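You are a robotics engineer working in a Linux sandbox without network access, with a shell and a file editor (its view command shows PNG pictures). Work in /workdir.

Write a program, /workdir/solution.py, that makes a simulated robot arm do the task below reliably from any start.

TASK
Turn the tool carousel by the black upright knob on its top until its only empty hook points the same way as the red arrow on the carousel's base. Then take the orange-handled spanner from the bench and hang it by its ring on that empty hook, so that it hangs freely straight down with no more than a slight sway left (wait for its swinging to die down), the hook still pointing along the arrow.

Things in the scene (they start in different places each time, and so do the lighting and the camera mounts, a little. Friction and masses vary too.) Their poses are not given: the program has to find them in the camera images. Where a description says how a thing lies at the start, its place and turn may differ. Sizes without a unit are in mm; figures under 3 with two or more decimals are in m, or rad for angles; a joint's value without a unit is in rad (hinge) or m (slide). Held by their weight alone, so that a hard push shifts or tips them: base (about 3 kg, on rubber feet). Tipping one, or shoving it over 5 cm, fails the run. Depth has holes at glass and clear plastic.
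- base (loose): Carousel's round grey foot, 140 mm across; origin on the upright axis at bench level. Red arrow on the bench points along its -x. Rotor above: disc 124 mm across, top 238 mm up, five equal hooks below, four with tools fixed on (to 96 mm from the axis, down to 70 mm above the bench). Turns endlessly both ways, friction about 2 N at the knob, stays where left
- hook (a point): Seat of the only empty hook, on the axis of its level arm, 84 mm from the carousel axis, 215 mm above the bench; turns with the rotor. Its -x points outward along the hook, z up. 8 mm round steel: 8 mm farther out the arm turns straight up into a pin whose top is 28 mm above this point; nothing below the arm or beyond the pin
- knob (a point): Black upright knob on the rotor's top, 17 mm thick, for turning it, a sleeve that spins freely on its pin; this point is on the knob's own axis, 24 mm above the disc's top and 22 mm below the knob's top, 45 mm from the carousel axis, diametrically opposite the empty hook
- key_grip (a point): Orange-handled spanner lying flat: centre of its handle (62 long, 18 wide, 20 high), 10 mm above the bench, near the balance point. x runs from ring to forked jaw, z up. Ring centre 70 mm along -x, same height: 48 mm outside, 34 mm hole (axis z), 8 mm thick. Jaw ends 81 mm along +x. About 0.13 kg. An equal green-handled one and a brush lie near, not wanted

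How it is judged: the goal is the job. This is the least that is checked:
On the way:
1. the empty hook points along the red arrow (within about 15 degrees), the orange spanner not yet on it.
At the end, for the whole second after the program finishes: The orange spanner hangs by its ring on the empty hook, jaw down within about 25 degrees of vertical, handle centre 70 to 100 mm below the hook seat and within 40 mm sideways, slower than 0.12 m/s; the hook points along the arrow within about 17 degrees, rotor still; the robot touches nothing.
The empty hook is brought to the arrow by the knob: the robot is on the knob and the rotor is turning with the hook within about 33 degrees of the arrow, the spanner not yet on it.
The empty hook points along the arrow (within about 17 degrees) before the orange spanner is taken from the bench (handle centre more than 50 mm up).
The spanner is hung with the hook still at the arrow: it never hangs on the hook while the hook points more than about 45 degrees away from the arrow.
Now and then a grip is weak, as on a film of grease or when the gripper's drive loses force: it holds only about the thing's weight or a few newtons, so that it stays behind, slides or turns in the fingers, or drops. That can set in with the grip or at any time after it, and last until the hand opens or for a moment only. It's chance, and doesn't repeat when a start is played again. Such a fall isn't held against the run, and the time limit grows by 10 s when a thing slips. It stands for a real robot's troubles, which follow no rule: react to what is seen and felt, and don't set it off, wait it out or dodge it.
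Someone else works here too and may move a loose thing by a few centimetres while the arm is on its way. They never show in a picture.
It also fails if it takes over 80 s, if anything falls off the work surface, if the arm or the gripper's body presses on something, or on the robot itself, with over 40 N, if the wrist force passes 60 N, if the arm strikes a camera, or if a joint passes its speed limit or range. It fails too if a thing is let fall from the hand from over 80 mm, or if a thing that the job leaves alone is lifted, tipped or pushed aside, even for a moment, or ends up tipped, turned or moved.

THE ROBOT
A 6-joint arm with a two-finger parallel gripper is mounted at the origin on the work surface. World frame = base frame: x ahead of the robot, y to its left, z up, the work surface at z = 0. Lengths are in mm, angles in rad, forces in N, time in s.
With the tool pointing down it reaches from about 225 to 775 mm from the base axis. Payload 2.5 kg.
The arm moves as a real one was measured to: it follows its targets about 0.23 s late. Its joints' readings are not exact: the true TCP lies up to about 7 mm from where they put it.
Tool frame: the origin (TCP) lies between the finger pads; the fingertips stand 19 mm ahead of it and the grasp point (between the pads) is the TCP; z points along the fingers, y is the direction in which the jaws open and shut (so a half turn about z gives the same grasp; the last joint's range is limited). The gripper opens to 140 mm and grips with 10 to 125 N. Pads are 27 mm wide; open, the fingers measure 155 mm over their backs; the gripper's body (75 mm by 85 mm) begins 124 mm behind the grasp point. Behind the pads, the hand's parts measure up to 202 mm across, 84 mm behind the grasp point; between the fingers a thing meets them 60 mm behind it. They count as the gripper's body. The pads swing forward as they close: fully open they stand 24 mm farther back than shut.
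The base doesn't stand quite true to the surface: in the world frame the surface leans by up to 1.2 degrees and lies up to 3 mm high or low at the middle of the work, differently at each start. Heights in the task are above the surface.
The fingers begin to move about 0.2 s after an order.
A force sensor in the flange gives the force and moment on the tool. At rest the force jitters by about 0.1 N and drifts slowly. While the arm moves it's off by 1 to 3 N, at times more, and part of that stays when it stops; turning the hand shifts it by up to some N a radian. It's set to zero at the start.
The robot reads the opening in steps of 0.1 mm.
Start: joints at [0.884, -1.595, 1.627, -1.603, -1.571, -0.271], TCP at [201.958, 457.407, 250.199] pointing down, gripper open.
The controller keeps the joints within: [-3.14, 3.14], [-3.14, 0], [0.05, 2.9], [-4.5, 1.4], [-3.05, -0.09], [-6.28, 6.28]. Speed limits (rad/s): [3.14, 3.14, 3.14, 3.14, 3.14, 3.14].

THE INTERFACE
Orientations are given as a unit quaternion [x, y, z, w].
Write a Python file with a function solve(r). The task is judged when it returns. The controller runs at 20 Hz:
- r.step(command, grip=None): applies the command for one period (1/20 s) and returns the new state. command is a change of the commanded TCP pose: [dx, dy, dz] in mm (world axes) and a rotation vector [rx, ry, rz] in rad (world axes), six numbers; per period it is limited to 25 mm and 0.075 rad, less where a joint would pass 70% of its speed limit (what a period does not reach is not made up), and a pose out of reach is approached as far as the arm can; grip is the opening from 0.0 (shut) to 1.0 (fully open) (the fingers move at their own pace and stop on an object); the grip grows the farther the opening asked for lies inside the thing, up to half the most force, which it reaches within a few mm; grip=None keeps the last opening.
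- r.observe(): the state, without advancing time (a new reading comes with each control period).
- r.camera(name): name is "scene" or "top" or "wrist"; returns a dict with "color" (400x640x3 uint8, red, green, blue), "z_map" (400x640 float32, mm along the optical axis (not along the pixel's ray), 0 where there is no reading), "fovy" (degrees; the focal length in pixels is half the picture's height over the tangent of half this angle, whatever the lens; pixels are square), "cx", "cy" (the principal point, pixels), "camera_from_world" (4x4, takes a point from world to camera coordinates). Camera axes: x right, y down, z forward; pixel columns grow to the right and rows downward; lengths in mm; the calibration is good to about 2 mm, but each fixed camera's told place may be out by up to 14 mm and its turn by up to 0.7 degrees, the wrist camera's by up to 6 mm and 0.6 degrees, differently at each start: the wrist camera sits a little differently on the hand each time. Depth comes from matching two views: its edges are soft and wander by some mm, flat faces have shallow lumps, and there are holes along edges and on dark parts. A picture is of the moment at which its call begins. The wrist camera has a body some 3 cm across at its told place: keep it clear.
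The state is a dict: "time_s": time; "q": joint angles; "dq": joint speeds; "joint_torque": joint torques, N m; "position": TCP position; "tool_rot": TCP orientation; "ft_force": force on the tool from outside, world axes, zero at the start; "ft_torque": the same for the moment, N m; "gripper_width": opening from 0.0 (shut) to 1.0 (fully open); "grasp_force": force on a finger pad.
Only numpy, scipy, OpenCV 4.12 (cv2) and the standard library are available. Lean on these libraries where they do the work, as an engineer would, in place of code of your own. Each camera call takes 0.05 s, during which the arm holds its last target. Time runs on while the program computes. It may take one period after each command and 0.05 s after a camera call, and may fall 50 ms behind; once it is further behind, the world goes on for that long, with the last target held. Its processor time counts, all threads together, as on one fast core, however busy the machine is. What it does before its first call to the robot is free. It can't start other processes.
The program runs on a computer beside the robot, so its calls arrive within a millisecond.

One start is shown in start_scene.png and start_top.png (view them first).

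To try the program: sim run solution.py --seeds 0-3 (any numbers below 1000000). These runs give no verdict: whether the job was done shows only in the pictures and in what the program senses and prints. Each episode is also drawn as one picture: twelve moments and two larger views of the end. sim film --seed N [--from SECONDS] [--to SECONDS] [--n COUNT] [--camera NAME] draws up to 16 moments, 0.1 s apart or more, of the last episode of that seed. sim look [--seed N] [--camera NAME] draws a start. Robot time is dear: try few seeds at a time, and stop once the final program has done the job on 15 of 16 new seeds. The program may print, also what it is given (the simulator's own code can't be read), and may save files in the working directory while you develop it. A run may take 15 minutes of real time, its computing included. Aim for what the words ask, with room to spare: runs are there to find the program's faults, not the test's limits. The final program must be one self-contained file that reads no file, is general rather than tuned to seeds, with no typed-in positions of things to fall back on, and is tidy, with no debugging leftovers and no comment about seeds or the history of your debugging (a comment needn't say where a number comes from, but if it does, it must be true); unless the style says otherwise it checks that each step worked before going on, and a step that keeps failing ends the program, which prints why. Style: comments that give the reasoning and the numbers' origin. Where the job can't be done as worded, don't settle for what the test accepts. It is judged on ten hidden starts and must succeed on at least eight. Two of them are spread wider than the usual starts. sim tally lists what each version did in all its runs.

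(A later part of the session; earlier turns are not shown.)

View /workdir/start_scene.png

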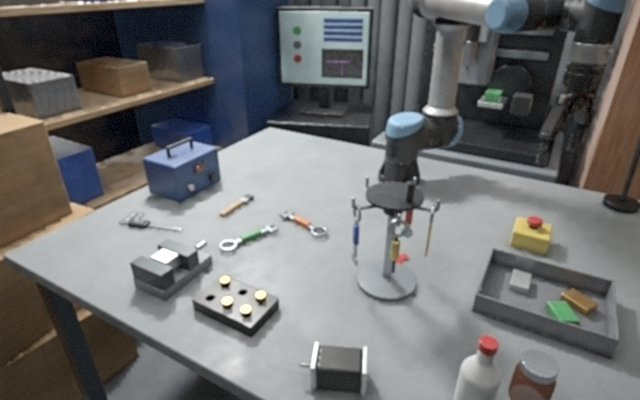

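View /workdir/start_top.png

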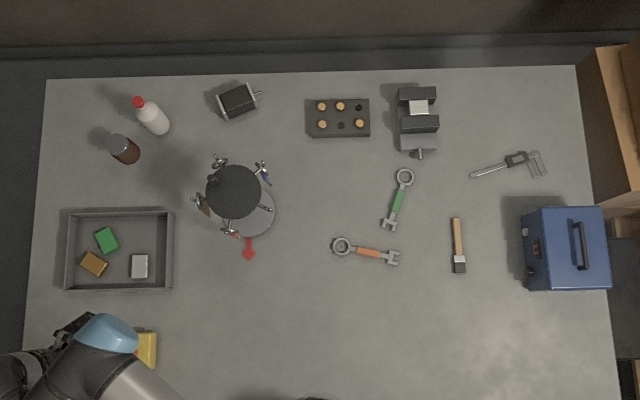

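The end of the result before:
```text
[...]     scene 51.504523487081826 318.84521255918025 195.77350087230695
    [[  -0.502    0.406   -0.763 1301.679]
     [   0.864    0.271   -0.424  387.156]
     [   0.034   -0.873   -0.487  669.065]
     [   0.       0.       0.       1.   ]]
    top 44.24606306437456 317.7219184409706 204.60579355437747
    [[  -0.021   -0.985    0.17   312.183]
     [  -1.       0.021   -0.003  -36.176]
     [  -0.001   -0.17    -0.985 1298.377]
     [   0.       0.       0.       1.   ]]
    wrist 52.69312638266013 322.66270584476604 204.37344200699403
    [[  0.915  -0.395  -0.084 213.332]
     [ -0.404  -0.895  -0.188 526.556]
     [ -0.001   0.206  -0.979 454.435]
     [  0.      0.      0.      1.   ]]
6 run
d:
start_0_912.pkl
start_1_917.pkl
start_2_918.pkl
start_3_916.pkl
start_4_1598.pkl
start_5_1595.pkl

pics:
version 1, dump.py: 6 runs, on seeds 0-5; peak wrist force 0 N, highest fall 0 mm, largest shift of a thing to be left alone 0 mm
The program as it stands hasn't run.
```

```bash
cd /workdir; cat > v.py <<'E'
import pickle,glob,cv2,numpy as np
fs=sorted(glob.glob('d/start*.pkl'))
O=[pickle.load(open(f,'rb')) for f in fs]
for n in('top','scene'):
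    im=[o[n]['color'][:,:,::-1] for o in O]
    cv2.imwrite('d/m_%s.png'%n,np.vstack([np.hstack(im[i:i+2]) for i in (0,2,4)]))
def cloud(c):
    z=c['z_map'];f=200/np.tan(np.radians(c['fovy'])/2);v,u=np.mgrid[:400,:640]
    P=np.stack([(u-c['cx'])/f*z,(v-c['cy'])/f*z,z],-1);T=np.linalg.inv(c['camera_from_world'])
    return P@T[:3,:3].T+T[:3,3]
o=O[0];rows=[]
for n in('top','scene','wrist'):
    c=o[n];P=cloud(c);h=cv2.applyColorMap(np.clip((P[...,2]+20)/320*255,0,255).astype('u1'),cv2.COLORMAP_TURBO);h[c['z_map']==0]=0
    rows.append(np.hstack([c['color'][:,:,::-1],h]))
cv2.imwrite('d/m_d.png',np.vstack(rows))
E
python3 v.py
```

View /workdir/d/m_top.png

View /workdir/d/m_scene.png

View /workdir/d/m_d.png

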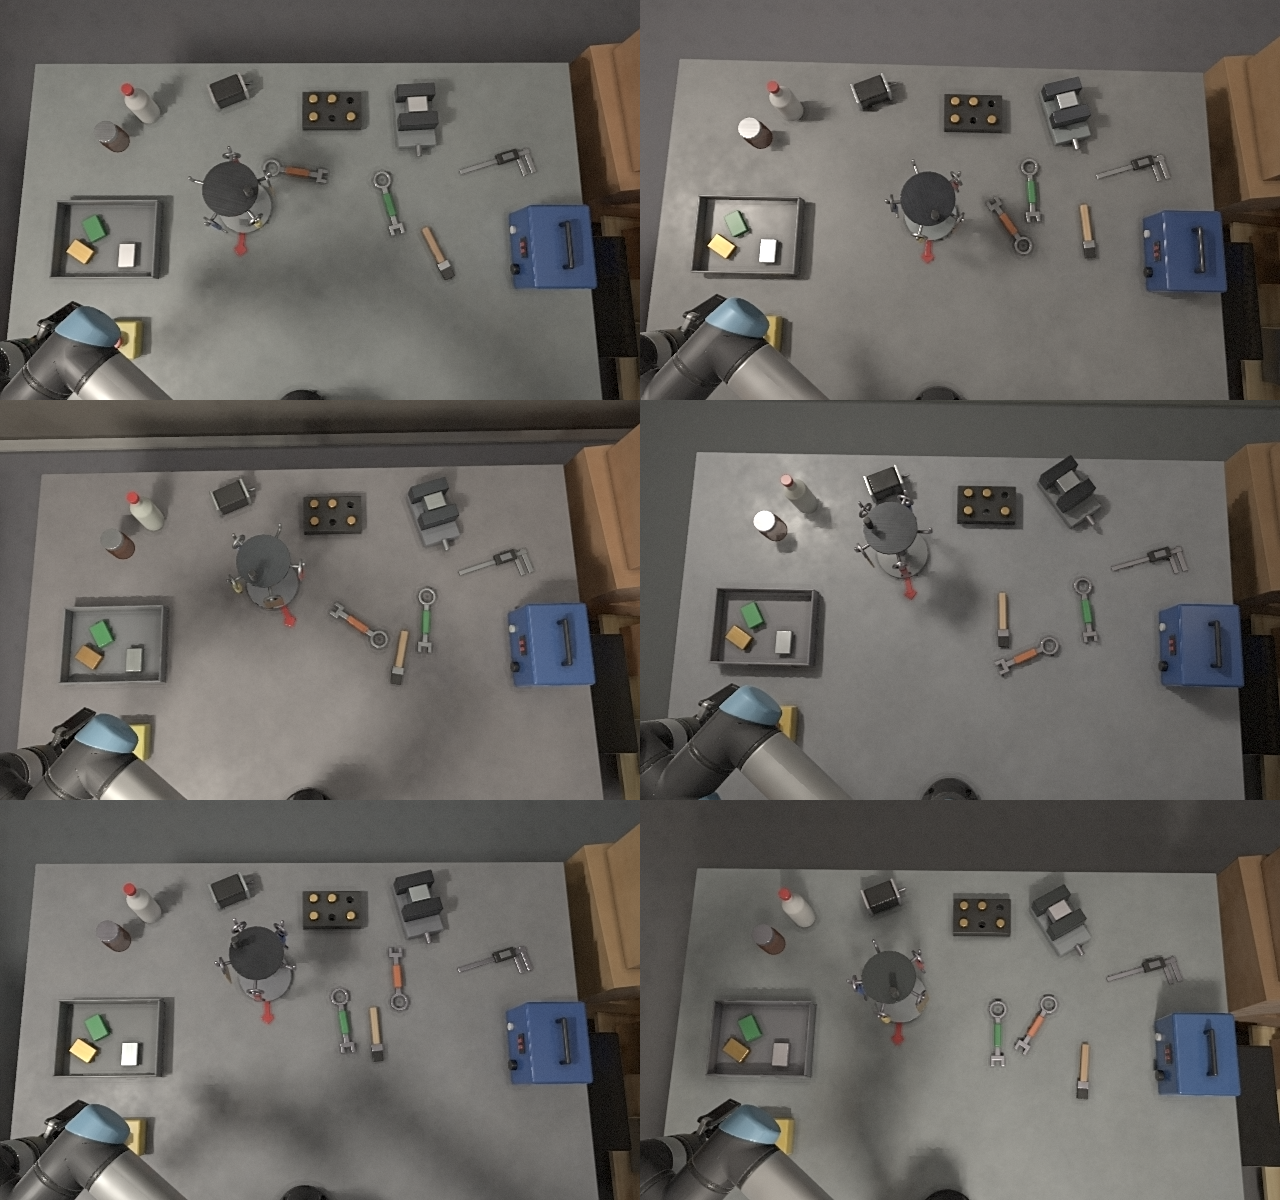

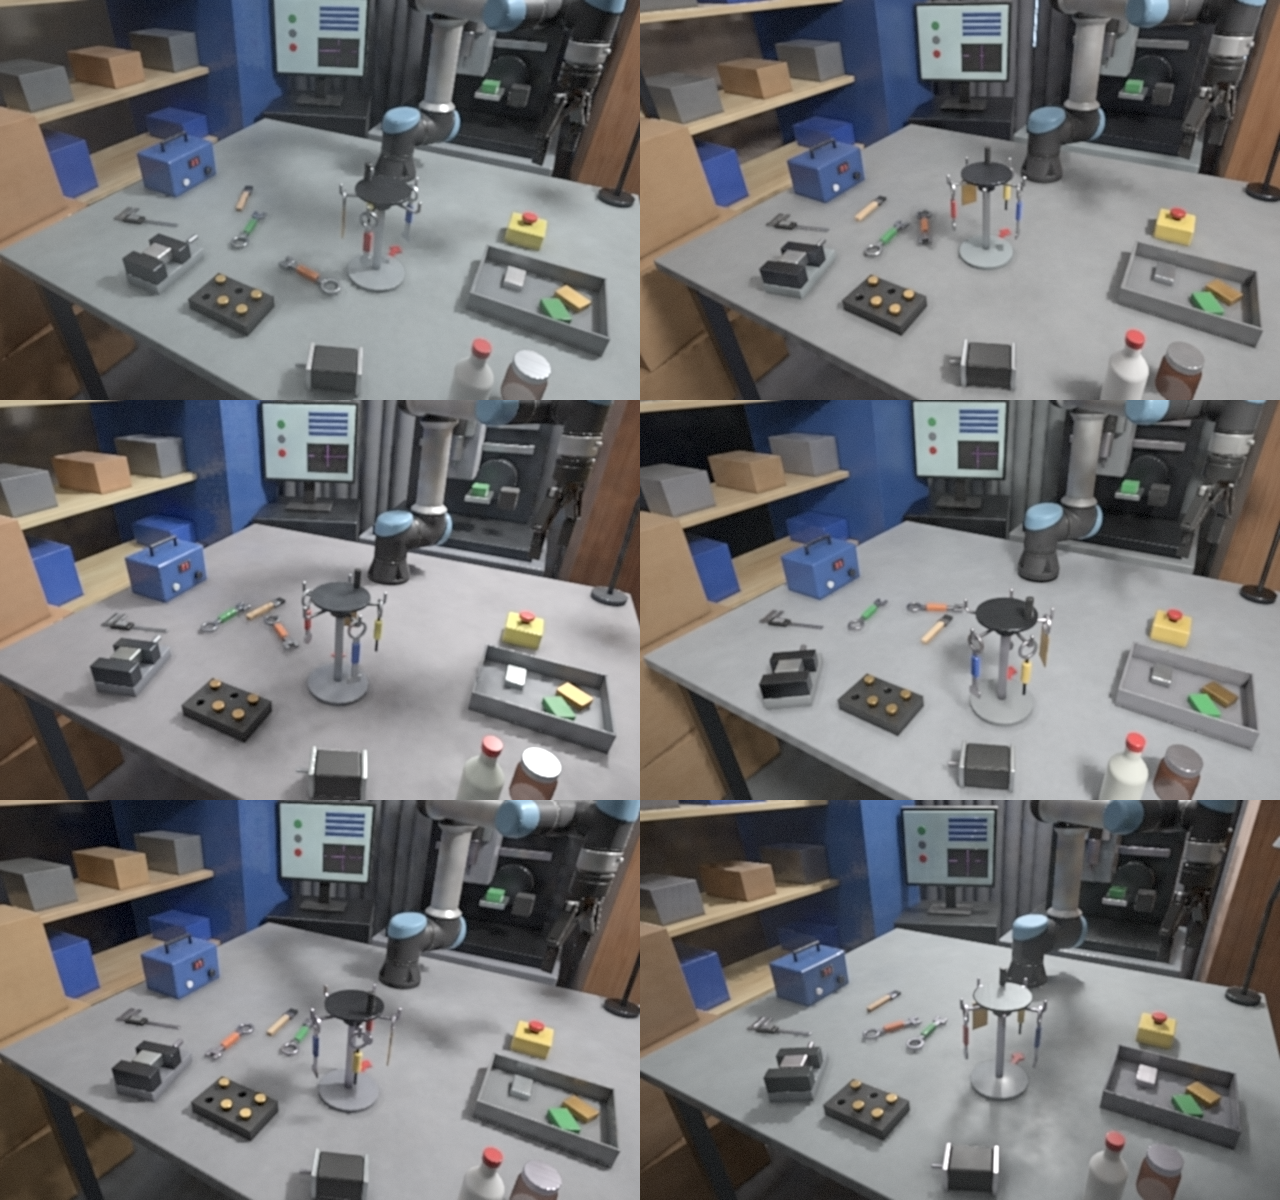

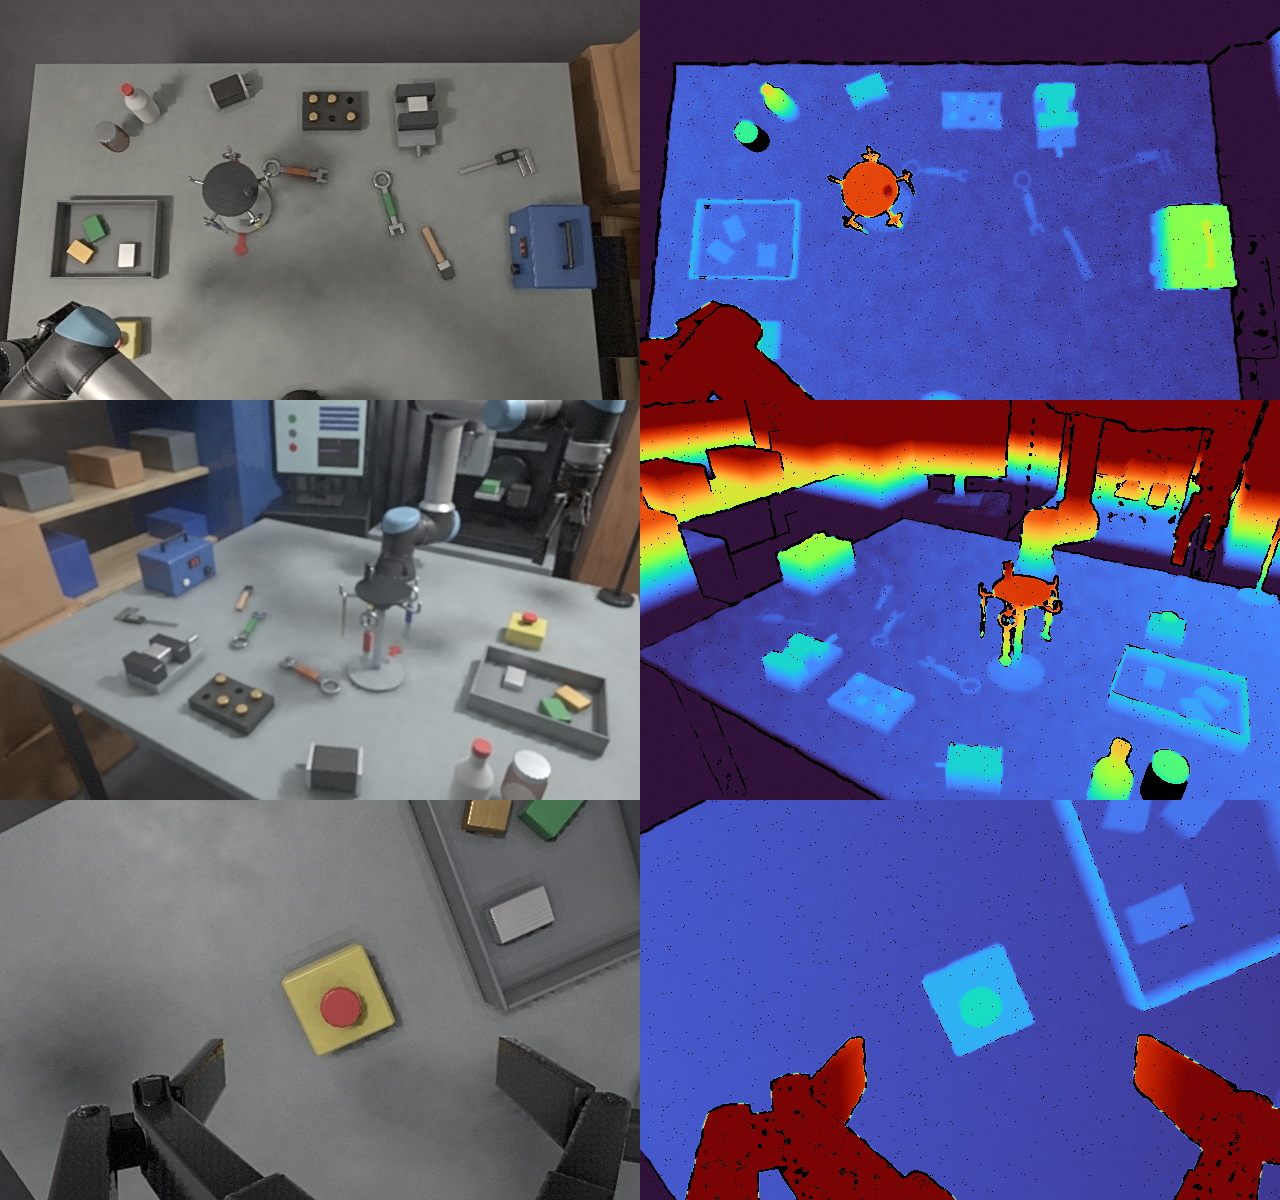

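```bash
cd /workdir; cat > k.py <<'E'
import numpy as np,pickle,glob,cv2
from scipy.spatial.transform import Rotation as Rot
np.set_printoptions(precision=2,suppress=True,linewidth=150)
D=[163,0,0,134,100,325];A=[0,-425,-392,0,0,0];AL=[np.pi/2,0,0,np.pi/2,-np.pi/2,0]
def frames(q):
    T=np.diag([-1.,-1,1,1]);o=[T]
    for t,d,a,al in zip(q,D,A,AL):
        c,s,ca,sa=np.cos(t),np.sin(t),np.cos(al),np.sin(al)
        T=T@np.array([[c,-s*ca,s*sa,a*c],[s,c*ca,-c*sa,a*s],[0,sa,ca,d],[0,0,0,1]]);o.append(T)
    return o
def ik(p,R,q):
    q=np.array(q,float)
    for i in range(200):
        F=frames(q);T=F[-1];e=np.r_[p-T[:3,3],300*Rot.from_matrix(R@T[:3,:3].T).as_rotvec()]
        if np.abs(e).max()<.01:return q
        J=np.array([np.r_[np.cross(f[:3,2],T[:3,3]-f[:3,3]),300*f[:3,2]] for f in F[:6]]).T
        d=np.linalg.solve(J.T@J+100*np.eye(6),J.T@e);q+=d*min(1,.15/np.abs(d).max())
def seg(a,b,n=20):return np.linspace(a,b,n)
def selfc(q):
    F=frames(q);P=[f[:3,3] for f in F];z=F[1][:3,2]
    ua=seg(P[1]+138*z,P[2]+138*z);sh=seg(P[1],P[1]+160*z);ba=seg(P[0],P[1]+[0,0,20])
    w=[(seg(P[3],P[4]),42),(seg(P[4]-15*F[4][:3,2],P[5]),42),(seg(P[5]-30*F[6][:3,2],P[6]-124*F[6][:3,2]),45)]
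    return min(np.linalg.norm(a[:,None]-b,axis=2).min()-r1-r2 for a,r1 in w for b,r2 in((ua,52),(sh,62),(ba,62)))
def cloud(c):
    z=c['z_map'];f=200/np.tan(np.radians(c['fovy'])/2);v,u=np.mgrid[:400,:640]
    P=np.stack([(u-c['cx'])/f*z,(v-c['cy'])/f*z,z],-1);T=np.linalg.inv(c['camera_from_world'])
    return P@T[:3,:3].T+T[:3,3]
if __name__=='__main__':
  O=[pickle.load(open(f,'rb')) for f in sorted(glob.glob('d/start*.pkl'))]
  s=O[0]['s'];print(frames(s['q'])[-1],Rot.from_quat(s['tool_rot']).as_matrix(),s['position'])
  for o in O:
    P=cloud(o['top']);m=(abs(P[...,2]-238)<25)&(P[...,0]>380)&(abs(P[...,1])<350)&(o['top']['z_map']>0);c=np.median(P[m],0)
    h=cv2.cvtColor(o['top']['color'],cv2.COLOR_RGB2HSV);a=((h[...,0]<6)|(h[...,0]>170))&(h[...,1]>100)&(P[...,2]<40)&(np.linalg.norm(P[...,:2]-c[:2],axis=2)<200)
    d=np.median(P[a],0)-c;print(c,np.degrees(np.arctan2(-d[1],-d[0])),np.hypot(*d[:2]), np.degrees(np.arctan2(c[1],c[0])))
  for cx in(470,510,560,690):
   for yaw in(-30,0,30):
    out=[]
    for phi in(35,40,45,50,55,60):
      u=np.array([np.cos(np.radians(yaw)),np.sin(np.radians(yaw)),0]);f=np.radians(phi)
      z=u*np.cos(f)-np.array([0,0,np.sin(f)]);x=u*np.sin(f)+np.array([0,0,np.cos(f)]);R=np.c_[x,np.cross(z,x),z]
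      q=ik(np.array([cx,0,135])-97*u,R,[-.3,-1.7,2.2,-2.2,-1.57,0])
      out.append('   none   ' if q is None else '%.2f/%4.0f '%(q[2],selfc(q)))
    print(cx,yaw,*out)
E
python3 k.py
```

```text
[[  0.91  -0.4   -0.   201.95]
 [ -0.4   -0.91  -0.   457.39]
 [ -0.     0.    -1.   250.05]
 [  0.     0.     0.     1.  ]] [[ 0.4   0.91 -0.  ]
 [ 0.91 -0.4  -0.  ]
 [-0.   -0.   -1.  ]] [201.95 457.39 250.18]
[547.62 150.89 246.68] -5.524209447990288 105.02155729797815 15.405021985459852
[524.77  31.   250.15] -3.284380719022044 103.8264027242287 3.3805574822361733
[604.34 105.36 232.19] 21.09565217513956 103.83348270786205 9.889112701950355
[656.   133.24 244.97] 11.071740825099495 99.6301964918641 11.481471505445002
[615.6   96.44 232.18] 0.4443384048071579 102.39171778965259 8.904049779693295
[567.15 139.5  228.95] -2.707076973629082 106.53579405169944 13.818643842693584
470 -30 2.77/  36  2.73/  51  2.68/  68  2.62/  87  2.56/ 106  2.50/ 125 
470 0    none       none    2.72/  42  2.71/  53  2.66/  75  2.59/  98 
470 30 2.56/  78  2.54/  93  2.52/ 109  2.49/ 127  2.46/ 140  2.42/ 151 
510 -30 2.70/  64  2.66/  76  2.61/  92  2.55/ 109  2.50/ 127  2.43/ 146 
510 0 2.88/ -12  2.85/   1  2.78/  28  2.70/  59  2.62/  86  2.54/ 112 
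510 30 2.57/ 108  2.54/ 115  2.51/ 125  2.47/ 136  2.43/ 149  2.38/ 162 
560 -30 2.59/ 101  2.56/ 111  2.51/ 125  2.46/ 140  2.40/ 157  2.34/ 174 
560 0 2.87/  -5  2.79/  27  2.71/  56  2.62/  85  2.54/ 112  2.46/ 138 
560 30 2.55/ 111  2.51/ 123  2.46/ 137  2.41/ 152  2.36/ 167  2.30/ 183 
690 -30 2.29/ 195  2.26/ 201  2.21/ 210  2.16/ 221  2.10/ 232  2.04/ 243 
690 0 2.52/ 125  2.47/ 141  2.40/ 159  2.33/ 178  2.25/ 197  2.17/ 216 
690 30 2.33/ 178  2.28/ 191  2.22/ 205  2.16/ 218  2.10/ 231  2.03/ 243
```

```bash
cd /workdir; cat > ex1.py <<'E'
import pickle,numpy as np,os,cv2
from scipy.spatial.transform import Rotation as Rot
def cloud(c):
    z=c['z_map'];f=200/np.tan(np.radians(c['fovy'])/2);v,u=np.mgrid[:400,:640]
    P=np.stack([(u-c['cx'])/f*z,(v-c['cy'])/f*z,z],-1);T=np.linalg.inv(c['camera_from_world'])
    return P@T[:3,:3].T+T[:3,3]
def tool(yaw,lean=0):
    return Rot.from_euler('z',yaw)*Rot.from_euler('y',-lean)*Rot.from_euler('x',np.pi)
def solve(r):
    np.set_printoptions(precision=2,suppress=True,linewidth=150)
    s=r.observe();C=[s['position'].copy(),Rot.from_quat(s['tool_rot'])];log=[];tr=[]
    def go(p,R,T,g=None):
        n=int(T*20);dp=np.array(p)-C[0];dr=(R*C[1].inv()).as_rotvec();u=np.linspace(0,1,n+1);u=u**3*(10-15*u+6*u*u)
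        for d in np.diff(u): tr.append(r.step(np.r_[dp*d,dr*d],g))
        C[:]=np.array(p,float),R
        e=[]
        for i in range(14): s=r.step(np.zeros(6),g);tr.append(s);e.append(np.linalg.norm(s['position']-p))
        print(np.array(e),s['ft_force'],s['gripper_width'])
    def snap(n): log.append((n,r.observe(),r.camera('wrist')))
    t=r.camera('top');log.append(('top',s,t));snap('start');P=cloud(t)
    c=np.median(P[(abs(P[...,2]-238)<25)&(P[...,0]>380)&(abs(P[...,1])<350)&(t['z_map']>0)],0)
    h=cv2.cvtColor(t['color'],cv2.COLOR_RGB2HSV);m=(h[...,0]>4)&(h[...,0]<14)&(h[...,1]>140)&(P[...,2]<45)&(P[...,2]>-10)&(abs(P[...,1]+100)<250)&(t['z_map']>0)
    n,L,st,_=cv2.connectedComponentsWithStats(m.astype('u1'));k=np.median(P[L==1+np.argmax(st[1:,4])],0);print(c,k)
    go([260,400,350],tool(.8),.8)
    go([c[0]-70,c[1],340],tool(0),1.6);snap('car')
    go([c[0]-70,c[1],340],tool(0),.3,0.);go([c[0]-70,c[1],340],tool(0),.3,0.);snap('shut')
    go([c[0]-30,c[1],320],tool(0),.5,.4);snap('car40')
    go([c[0]-190,c[1],260],tool(0,-.1),1.,.14);snap('prehang')
    go([c[0]-190,c[1],190],tool(0,.5),1.,.4);snap('watch')
    go([c[0]-190,c[1],330],tool(0),1.,.4)
    go([k[0]-20,k[1],330],tool(0),1.,.4)
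    go([k[0]-20,k[1],130],tool(0),1.,.4);snap('key')
    pickle.dump((log,tr),open('d/ex1_%d.pkl'%c[0],'wb'))
E
sim run ex1.py --seeds 0-2; cat > v2.py <<'E'
import sys;from k import *
for j,f in enumerate(sorted(glob.glob('d/ex1*'))):
  log,tr=pickle.load(open(f,'rb'));rows=[]
  for n,s,c in log[2:]:
    P=cloud(c);h=cv2.applyColorMap(np.clip((P[...,2]+20)/(380 if n!='key' else 60)*255,0,255).astype('u1'),cv2.COLORMAP_TURBO);h[c['z_map']==0]=0
    rows.append(np.hstack([c['color'][:,:,::-1],h]))
  cv2.imwrite('d/e%d.png'%j,np.hstack([np.vstack(rows[:3]),np.vstack(rows[3:])]))
E
python3 v2.py
```

View /workdir/d/e0.png

```text
seed 0: ran (17.32 s, 0.12 s of it while the program computed)
  peaks (forces smoothed over 0.04 s; joint_speed as a share of its limit): {'wrist_N': 1.82, 'joint_speed': 0.47}
  printed:
    [547.57 150.52 246.52] [637.68   5.88  27.42]
    [15.5  10.41  6.91  4.56  2.99  1.93  1.24  0.81  0.54  0.37  0.21  0.15  0.08  0.07] [ 3.29 -0.68 -0.59] 0.9996285714285713
    [8.56 5.73 3.78 2.46 1.61 1.05 0.7  0.46 0.31 0.18 0.12 0.07 0.07 0.04] [ 7.91 -7.65 -0.36] 0.9996285714285713
    [0.02 0.04 0.01 0.03 0.03 0.02 0.04 0.01 0.05 0.02 0.05 0.02 0.04 0.03] [ 8.05 -7.71 -0.44] 0.0
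    [0.04 0.02 0.05 0.03 0.03 0.02 0.05 0.02 0.04 0.04 0.04 0.03 0.05 0.01] [ 7.84 -7.8  -0.19] 0.0
    [12.05  8.27  5.53  3.7   2.43  1.58  1.02  0.65  0.42  0.29  0.18  0.13  0.07  0.06] [ 8.1  -7.61  0.16] 0.4003571428571428
    [13.35  9.02  6.01  3.99  2.67  1.75  1.1   0.72  0.45  0.36  0.21  0.14  0.11  0.05] [ 8.39 -7.98 -0.89] 0.13991428571428569
    [4.88 3.23 2.13 1.41 0.92 0.68 0.43 0.27 0.16 0.11 0.07 0.07 0.02 0.06] [ 7.51 -7.91  5.46] 0.4003571428571428
    [10.86  7.36  4.91  3.24  2.13  1.42  0.9   0.56  0.36  0.25  0.15  0.1   0.07  0.03] [ 8.3  -7.65 -0.06] 0.4003571428571428
    [31.26 23.81 18.7  15.27 12.97 11.48 10.5   9.82  9.45  9.16  8.97  8.87  8.82  8.77] [ 7.8  -7.54  0.14] 0.4003571428571428
    [17.06 13.02 10.72  9.59  9.03  8.82  8.71  8.68  8.68  8.67  8.67  8.68  8.69  8.66] [ 8.37 -7.33  0.19] 0.4003571428571428
seed 1: ran (17.3 s, 0.1 s of it while the program computed)
  peaks (forces smoothed over 0.04 s; joint_speed as a share of its limit): {'wrist_N': 5.87, 'joint_speed': 0.49}
  printed:
    [604.28 105.28 231.82] [757.48 -17.79  26.86]
    [15.48 10.47  6.93  4.55  2.98  1.93  1.26  0.83  0.54  0.32  0.18  0.14  0.1   0.04] [-2.22 -0.8   0.02] 0.9996285714285713
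    [10.43  6.93  4.57  2.99  1.95  1.24  0.86  0.52  0.33  0.21  0.13  0.11  0.04  0.03] [-7.77  0.48 -0.38] 0.9996285714285713
    [0.04 0.01 0.02 0.03 0.02 0.03 0.02 0.02 0.01 0.03 0.03 0.02 0.03 0.03] [-7.96  0.38 -0.41] 0.0
    [0.04 0.02 0.01 0.04 0.02 0.02 0.02 0.04 0.01 0.03 0.02 0.03 0.02 0.02] [-7.89  0.62 -0.53] 0.0
    [12.07  8.28  5.54  3.71  2.41  1.56  1.    0.65  0.42  0.26  0.18  0.13  0.08  0.05] [-7.87 -0.51 -0.11] 0.4003571428571428
    [13.39  9.06  6.01  3.98  2.68  1.71  1.1   0.71  0.47  0.27  0.2   0.14  0.09  0.05] [-6.98 -0.26  0.51] 0.13991428571428569
    [4.84 3.19 2.07 1.39 0.91 0.63 0.42 0.23 0.18 0.14 0.06 0.04 0.03 0.01] [-9.68 -0.28 -1.89] 0.4003571428571428
    [10.87  7.37  4.94  3.29  2.16  1.39  0.87  0.6   0.38  0.25  0.16  0.11  0.06  0.06] [-7.67 -0.36  0.09] 0.4003571428571428
    [57.4  49.29 43.79 40.11 37.68 36.11 35.07 34.39 33.96 33.67 33.49 33.36 33.3  33.26] [-7.95  0.05  0.19] 0.4003571428571428
    [35.86 34.27 33.6  33.33 33.17 33.16 33.15 33.15 33.16 33.16 33.17 33.18 33.19 33.19] [-8.06 -0.47  0.09] 0.4003571428571428
seed 2: ran (18.15 s, 0.95 s of it while the program computed)
  peaks (forces smoothed over 0.04 s; joint_speed as a share of its limit): {'wrist_N': 1.56, 'joint_speed': 0.4}
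  printed:
    [525.56  31.31 250.29] [ 508.23 -171.71   28.76]
    [15.48 10.42  6.91  4.55  2.96  1.92  1.24  0.79  0.51  0.32  0.21  0.12  0.07  0.04] [-1.08 -1.01 -0.08] 0.9996285714285713
    [10.8   7.21  4.78  3.09  2.04  1.33  0.85  0.53  0.36  0.22  0.16  0.09  0.06  0.05] [-2.16 -1.07  0.54] 0.9996285714285713
    [0.02 0.05 0.03 0.02 0.05 0.04 0.02 0.03 0.03 0.02 0.05 0.03 0.05 0.05] [-1.88 -0.8   0.49] 0.0
    [0.03 0.03 0.03 0.05 0.03 0.05 0.04 0.04 0.03 0.03 0.05 0.04 0.   0.04] [-1.83 -1.15  0.25] 0.0
    [12.09  8.28  5.56  3.69  2.43  1.58  1.02  0.64  0.42  0.27  0.17  0.1   0.08  0.03] [-2.7  -1.62 -0.01] 0.4003571428571428
    [13.33  8.99  6.    3.96  2.7   1.71  1.14  0.73  0.5   0.32  0.2   0.15  0.11  0.09] [-2.39 -1.87  0.52] 0.13991428571428569
    [5.97 4.11 2.78 1.85 1.23 0.9  0.52 0.32 0.21 0.13 0.08 0.08 0.05 0.05] [-3.14 -1.66  0.55] 0.4003571428571428
    [10.54  7.11  4.75  3.13  2.1   1.34  0.87  0.59  0.36  0.19  0.11  0.09  0.04  0.05] [-2.49 -1.58 -0.14] 0.4003571428571428
    [19.74 13.31  8.8   5.75  3.77  2.47  1.61  1.02  0.64  0.41  0.26  0.15  0.12  0.06] [-2.72 -1.14 -0.17] 0.4003571428571428
    [15.09 10.11  6.66  4.37  2.95  1.88  1.22  0.79  0.48  0.34  0.23  0.15  0.09  0.14] [-1.8  -1.32  0.2 ] 0.4003571428571428
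seed 0 drawn, picture: /workdir/pics/film_9_0.png
seed 1 drawn, picture: /workdir/pics/film_9_1.png
seed 2 drawn, picture: /workdir/pics/film_9_2.png
3 run
```

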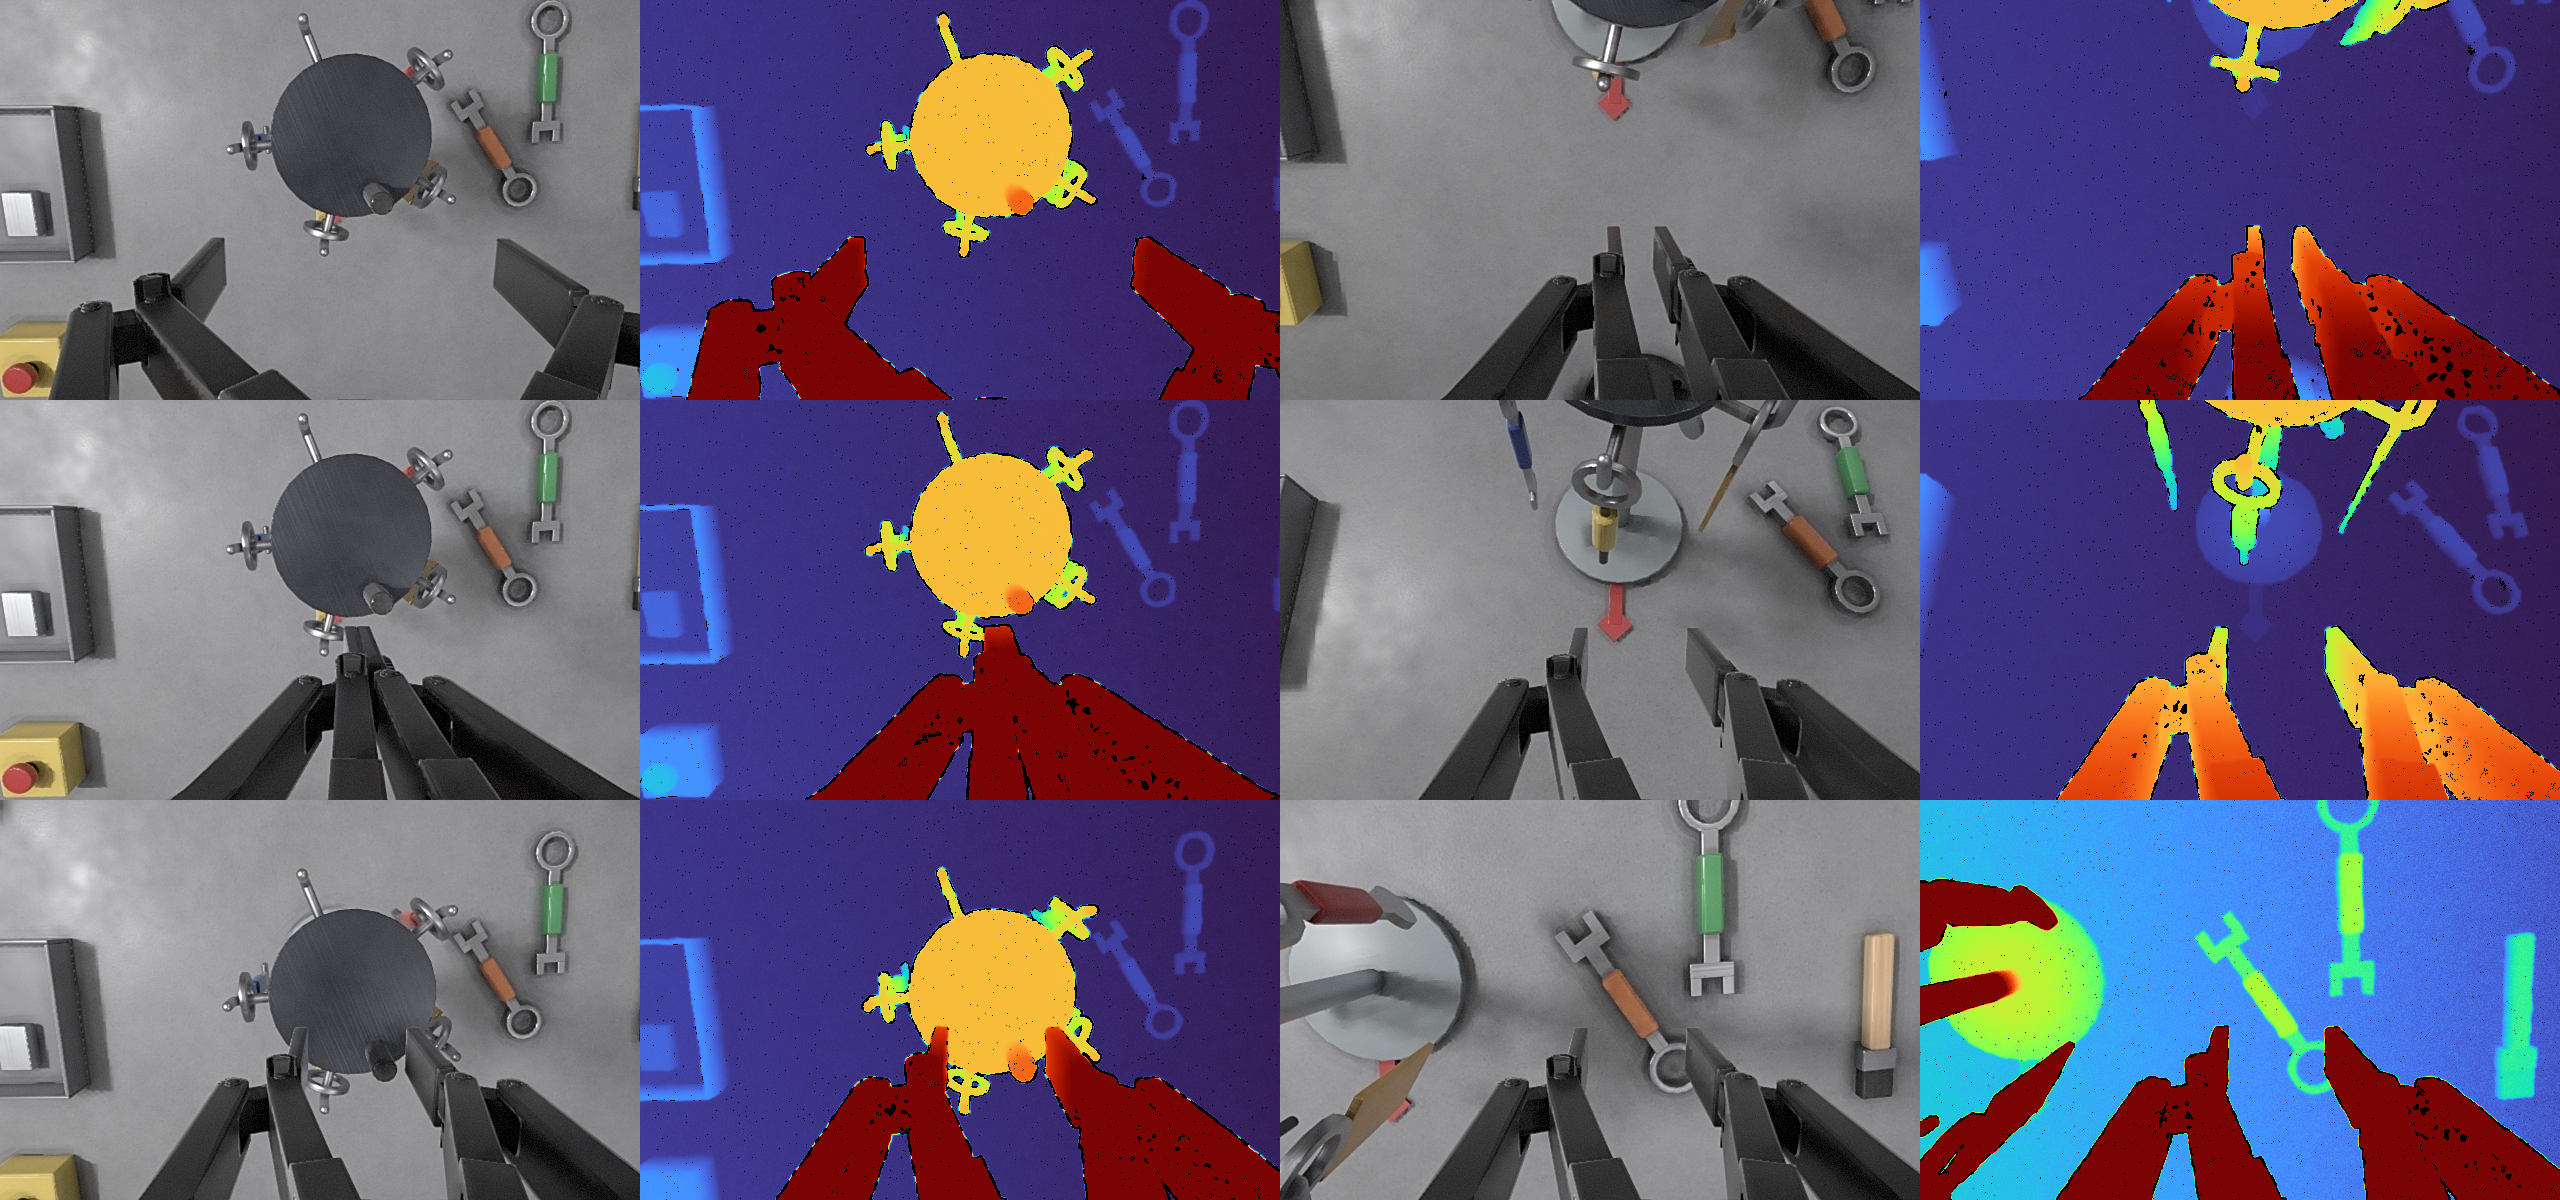

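```bash
cd /workdir; cat > v3.py <<'E'
from k import *
def tl(c,s):
    R=Rot.from_quat(s['tool_rot']).as_matrix();return (cloud(c)-s['position'])@R
ims=[]
def plot(P,a,b):
    im=np.zeros((400,400,3),'u1')
    for p in P:
        u,v=int(200+p[a]*5),int(250+p[b]*5)
        if 0<=u<400 and 0<=v<400: im[v,u]=(0,255,255) if p[1]>0 else (255,255,0)
    cv2.line(im,(200,0),(200,400),(90,90,90));cv2.line(im,(0,250),(400,250),(90,90,90));return im
for f in sorted(glob.glob('d/start*.pkl')):
    o=pickle.load(open(f,'rb'));P=tl(o['wrist'],o['s'])[o['wrist']['z_map']>0];P=P[(P[:,2]>-45)&(P[:,2]<30)]
    out=[]
    for sg in(1,-1):
        Q=P[(P[:,1]*sg>55)&(P[:,1]*sg<85)];z=np.percentile(Q[:,2],98);Q=Q[Q[:,2]>z-25];out+=[np.percentile(Q[:,0],[2,98]),np.median(Q[:,1]),z,len(Q)]
    print(f,*out);ims.append(plot(P,0,2))
ims2=[]
for f in sorted(glob.glob('d/ex1*')):
    log,tr=pickle.load(open(f,'rb'))
    for n,s,c in log:
        if n=='top':continue
        P=tl(c,s)[c['z_map']>0];P=P[(P[:,2]>-45)&(P[:,2]<30)]
        if n in('shut','car40'):ims2.append(plot(P,0,2))
        if n=='watch':continue
        out=[];w=s['gripper_width']*70
        for sg in(1,-1):
            Q=P[(P[:,1]*sg>w-12)&(P[:,1]*sg<w+15)&(P[:,0]<25)];z=np.percentile(Q[:,2],98);Q=Q[Q[:,2]>z-25];out+=[np.percentile(Q[:,0],[2,98]),np.median(Q[:,1]).round(2),z.round(2),len(Q)]
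        print(f,n,round(w,1),*out)
cv2.imwrite('d/f.png',np.vstack([np.hstack(ims),np.hstack(ims2)]))
for f in sorted(glob.glob('d/start*.pkl')):
    o=pickle.load(open(f,'rb'));c=o['top'];P=cloud(c);h=cv2.cvtColor(c['color'],cv2.COLOR_RGB2HSV_FULL).astype(float);h[...,0]=(h[...,0]*360/256+180)%360-180
    m=(h[...,0]>-20)&(h[...,0]<50)&(h[...,1]>70)&(P[...,2]<60)&(P[...,2]>-20)&(c['z_map']>0)
    n,L,st,_=cv2.connectedComponentsWithStats(m.astype('u1'));print(f)
    for i in range(1,n):
        if st[i,4]>55:print('  ',st[i,4],np.median(P[L==i],0),np.percentile(h[L==i],[15,50,85],axis=0).T.round().ravel())
E
python3 v3.py
```

View /workdir/d/f.png

```text
d/start_0_912.pkl [-17.93   9.85] 72.1067346542131 -4.141957394302722 1338 [-34.57   9.18] -69.44193082461823 9.336031948278684 264
d/start_1_917.pkl [-20.48   8.39] 71.96674857215959 -2.013540385469823 1253 [-26.71   8.89] -69.08279682215284 5.882604389356253 523
d/start_2_918.pkl [-19.51  10.4 ] 66.42436501677196 -2.1891814115763206 1136 [-21.95  10.31] -73.94481579299585 -0.5530151367097809 688
d/start_3_916.pkl [-16.15  13.1 ] 70.42685380449062 -2.5003140129121646 1125 [-34.64  11.25] -76.91443404335254 15.522370896255014 96
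d/start_4_1598.pkl [-10.58  16.71] 71.84960195778048 -1.5539605835182289 1283 [-17.22  17.6 ] -68.30901314602272 6.565987862674627 481
d/start_5_1595.pkl [-13.89  14.8 ] 70.59528798747144 0.6334806414887694 1238 [-22.54  13.79] -69.9297884993738 9.651552229401982 454
d/ex1_525.pkl start 70.0 [-20.31   8.39] 71.78 -3.06 1287 [-27.94   8.76] -68.99 5.32 531
d/ex1_525.pkl car 70.0 [-20.79   8.23] 71.76 -3.26 1339 [-21.26   8.72] -68.8 1.95 628
d/ex1_525.pkl shut 0.0 [-4.46  8.83] 0.53 17.8 378 [-4.51  8.83] 0.48 17.96 374
d/ex1_525.pkl car40 28.0 [-25.99   8.56] 29.86 19.07 553 [-37.66   8.3 ] -28.31 24.67 184
d/ex1_525.pkl prehang 9.8 [-30.87   8.22] 11.42 18.15 433 [-5.28  8.38] -12.03 21.66 143
d/ex1_525.pkl key 28.0 [-28.67   8.38] 29.71 19.0 559 [-24.06   8.43] -28.59 23.8 182
d/ex1_547.pkl start 70.0 [-18.78   9.76] 72.09 -1.94 1201 [-31.2    8.98] -68.39 0.71 537
d/ex1_547.pkl car 70.0 [-18.77   9.76] 72.13 -3.38 1262 [-34.92   9.  ] -68.79 7.48 314
d/ex1_547.pkl shut 0.0 [-10.28   9.61] 0.6 14.99 395 [-13.41   9.61] 0.49 14.82 396
d/ex1_547.pkl car40 28.0 [-21.02   9.87] 30.12 18.52 558 [-26.83   9.34] -28.69 23.31 162
d/ex1_547.pkl prehang 9.8 [-42.89  10.04] 11.88 19.74 377 [-21.71   9.73] -11.79 21.93 129
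d/ex1_547.pkl key 28.0 [-19.67   9.43] 30.14 18.41 541 [-26.89   9.15] -28.31 25.59 131
d/ex1_604.pkl start 70.0 [-22.84  10.79] 66.54 0.94 973 [-27.24  10.  ] -73.94 3.97 513
d/ex1_604.pkl car 70.0 [-20.96  10.48] 66.53 0.46 969 [-21.8   10.17] -74.03 -0.83 697
d/ex1_604.pkl shut 0.0 [-2.45 10.81] -4.34 16.49 365 [-1.93 10.81] -4.52 16.77 355
d/ex1_604.pkl car40 28.0 [-25.07  10.65] 24.4 19.6 490 [-26.37  10.3 ] -33.3 20.08 194
d/ex1_604.pkl prehang 9.8 [-19.58  11.02] 6.59 16.47 365 [-0.12 10.66] -16.97 19.97 142
d/ex1_604.pkl key 28.0 [-19.73  10.71] 24.44 18.11 514 [-33.19  10.11] -33.29 16.75 244
d/start_0_912.pkl
   584 [ 949.62 -934.1    -1.6 ] [ 27.  27.  28. 112. 116. 119. 118. 121. 123.]
   125 [834.34 -32.62  39.21] [ 37.  37.  38.  80. 101. 131.  44.  72. 158.]
   127 [833.98 -83.33  40.39] [ 35.  37.  38.  82. 102. 134.  46.  69. 160.]
   128 [784.27 -32.14  40.93] [ 37.  37.  38.  81. 101. 127.  43.  72. 158.]
   120 [ 783.38 -133.37   40.12] [ 37.  37.  38.  81. 103. 134.  46.  72. 164.]
   222 [637.06  12.41  23.47] [ 21.  21.  24.  89. 120. 138.  72. 105. 118.]
   313 [ 440.42 -339.15   16.85] [ 28.  30.  30.  75.  80.  88.  97. 153. 162.]
   200 [443.08 161.1   12.64] [  3.   4.   7.  87. 122. 138. 115. 136. 152.]
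   503 [433.54 569.18  38.7 ] [ 38.  38.  38.  89. 113. 123.  71. 225. 233.]
   297 [225.44 409.06  41.67] [ 46.  48.  49.  88. 110. 139.  79.  97. 115.]
d/start_1_917.pkl
   1667 [ 901.57 -930.73   10.01] [ 30.  30.  30. 110. 113. 115. 118. 120. 122.]
   123 [837.5  -28.78  49.51] [ 34.  34.  35.  83. 107. 140.  46.  60. 168.]
   127 [838.77 -78.25  48.24] [ 34.  34.  35.  84. 102. 145.  46.  56. 168.]
   108 [788.14 -29.53  49.74] [ 34.  35.  35.  82. 108. 151.  42.  56. 159.]
   120 [ 786.57 -128.96   49.75] [ 34.  34.  35.  83. 105. 131.  46.  68. 158.]
   323 [ 511.18 -384.54   17.26] [ 31.  31.  32.  74.  82.  93.  91. 170. 178.]
   251 [ 505.15 -174.93   23.15] [ 20.  21.  22.  88. 120. 136.  68. 105. 126.]
   396 [429.02 566.19  42.73] [ 37.  45.  48.  80.  98. 134.  62. 253. 255.]
   197 [423.83  37.23  16.06] [  3.   4.   7.  87. 117. 136. 119. 138. 151.]
   237 [219.08 406.94  34.95] [ 41.  42.  44.  91. 114. 143.  50.  84.  96.]
d/start_2_918.pkl
   862 [ 931.08 -911.97    1.69] [ 28.  28.  28. 108. 111. 113. 124. 127. 130.]
   112 [816.68 -10.58  22.4 ] [ 34.  34.  35.  87. 102. 124.  43.  62. 132.]
   114 [817.14 -60.01  23.55] [ 34.  34.  35.  83. 102. 123.  54.  79. 167.]
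   120 [767.22  -9.84  23.66] [ 32.  34.  34.  84. 103. 135.  40.  54. 132.]
   111 [ 766.43 -110.67   22.61] [ 34.  34.  35.  84. 102. 122.  54.  87. 170.]
   213 [507.47  68.04  -2.18] [  3.   4.   7.  86. 124. 148. 114. 137. 159.]
   237 [ 483.63 -118.89    6.76] [ 20.  20.  21.  91. 115. 133.  93. 139. 165.]
   297 [ 416.73 -233.77    7.4 ] [ 32.  32.  34.  75.  80.  86.  95. 160. 170.]
   458 [410.3 586.5  23.8] [ 34.  34.  35.  92. 122. 133.  87. 168. 177.]
   190 [203.4  424.51  20.45] [ 46.  48.  49.  78.  93. 113.  82. 108. 117.]
d/start_3_916.pkl
   114 [825.13 -40.02  44.6 ] [ 35.  37.  38.  80. 102. 146.  39.  61. 155.]
   117 [826.05 -91.29  44.24] [ 35.  37.  37.  84. 105. 135.  37.  56. 144.]
   122 [775.64 -40.84  45.59] [ 37.  37.  38.  83. 104. 148.  37.  56. 158.]
   116 [ 776.15 -140.44   43.21] [ 35.  37.  37.  84. 104. 133.  44.  69. 150.]
   169 [559.83 114.19  10.53] [  3.   4.   4.  89. 115. 133. 109. 131. 143.]
   198 [ 505.74 -140.15   19.22] [ 32.  32.  34.  72.  78.  83.  87. 171. 175.]
   453 [419.92 557.32  24.57] [ 35.  37.  37.  90. 116. 130.  82. 166. 178.]
   229 [ 388.12 -199.05   18.86] [ 20.  20.  21.  90. 118. 135.  81. 140. 160.]
   463 [208.48 397.    43.95] [ 41.  42.  42.  92. 122. 136.  77. 123. 166.]
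d/start_4_1598.pkl
   819 [ 933.19 -936.02    2.86] [ 32.  32.  32. 106. 109. 112. 122. 124. 129.]
   111 [826.49 -33.97  28.33] [ 38.  38.  39.  81.  99. 140.  43.  77. 190.]
   112 [824.99 -84.91  27.69] [ 38.  38.  39.  81. 102. 131.  46.  76. 185.]
   116 [774.48 -34.    26.94] [ 38.  38.  39.  81.  98. 132.  46.  76. 183.]
   110 [ 773.75 -134.11   25.79] [ 37.  38.  38.  82.  99. 139.  46.  67. 183.]
   232 [ 610.81 -255.72    2.65] [ 17.  18.  18.  88. 118. 136.  99. 149. 177.]
   188 [513.62  95.67  -3.1 ] [  3.   3.   4.  86. 121. 140. 132. 151. 165.]
   84 [ 482.33 -188.93    4.51] [ 34.  35.  35.  71.  74.  77. 178. 181. 184.]
   449 [427.77 570.44  23.54] [ 39.  44.  46.  84. 103. 138.  65. 253. 255.]
   530 [209.64 410.24  41.49] [ 42.  44.  44.  80.  96. 130.  86. 120. 222.]
d/start_5_1595.pkl
   118 [817.74 -32.29  23.85] [ 35.  37.  37.  85. 104. 134.  45.  60. 145.]
   115 [816.88 -81.63  24.5 ] [ 35.  37.  37.  84. 104. 133.  42.  67. 143.]
   120 [767.19 -29.86  22.08] [ 35.  37.  37.  83. 100. 137.  48.  65. 152.]
   116 [ 766.75 -130.51   25.28] [ 35.  37.  37.  86. 103. 133.  43.  66. 151.]
   212 [ 487.34 -224.02    8.39] [ 18.  18.  20.  89. 112. 120. 104. 162. 194.]
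   194 [460.81 144.94  -5.1 ] [  3.   4.   7.  89. 128. 147.  95. 108. 122.]
   466 [416.99 570.23  14.37] [ 35.  37.  37.  93. 126. 139.  65. 128. 133.]
   248 [ 390.34 -347.28   10.8 ] [ 31.  31.  32.  75.  84.  90. 104. 176. 183.]
   469 [204.5  413.49  33.12] [ 44.  44.  45.  93. 120. 132. 117. 148. 187.]
```

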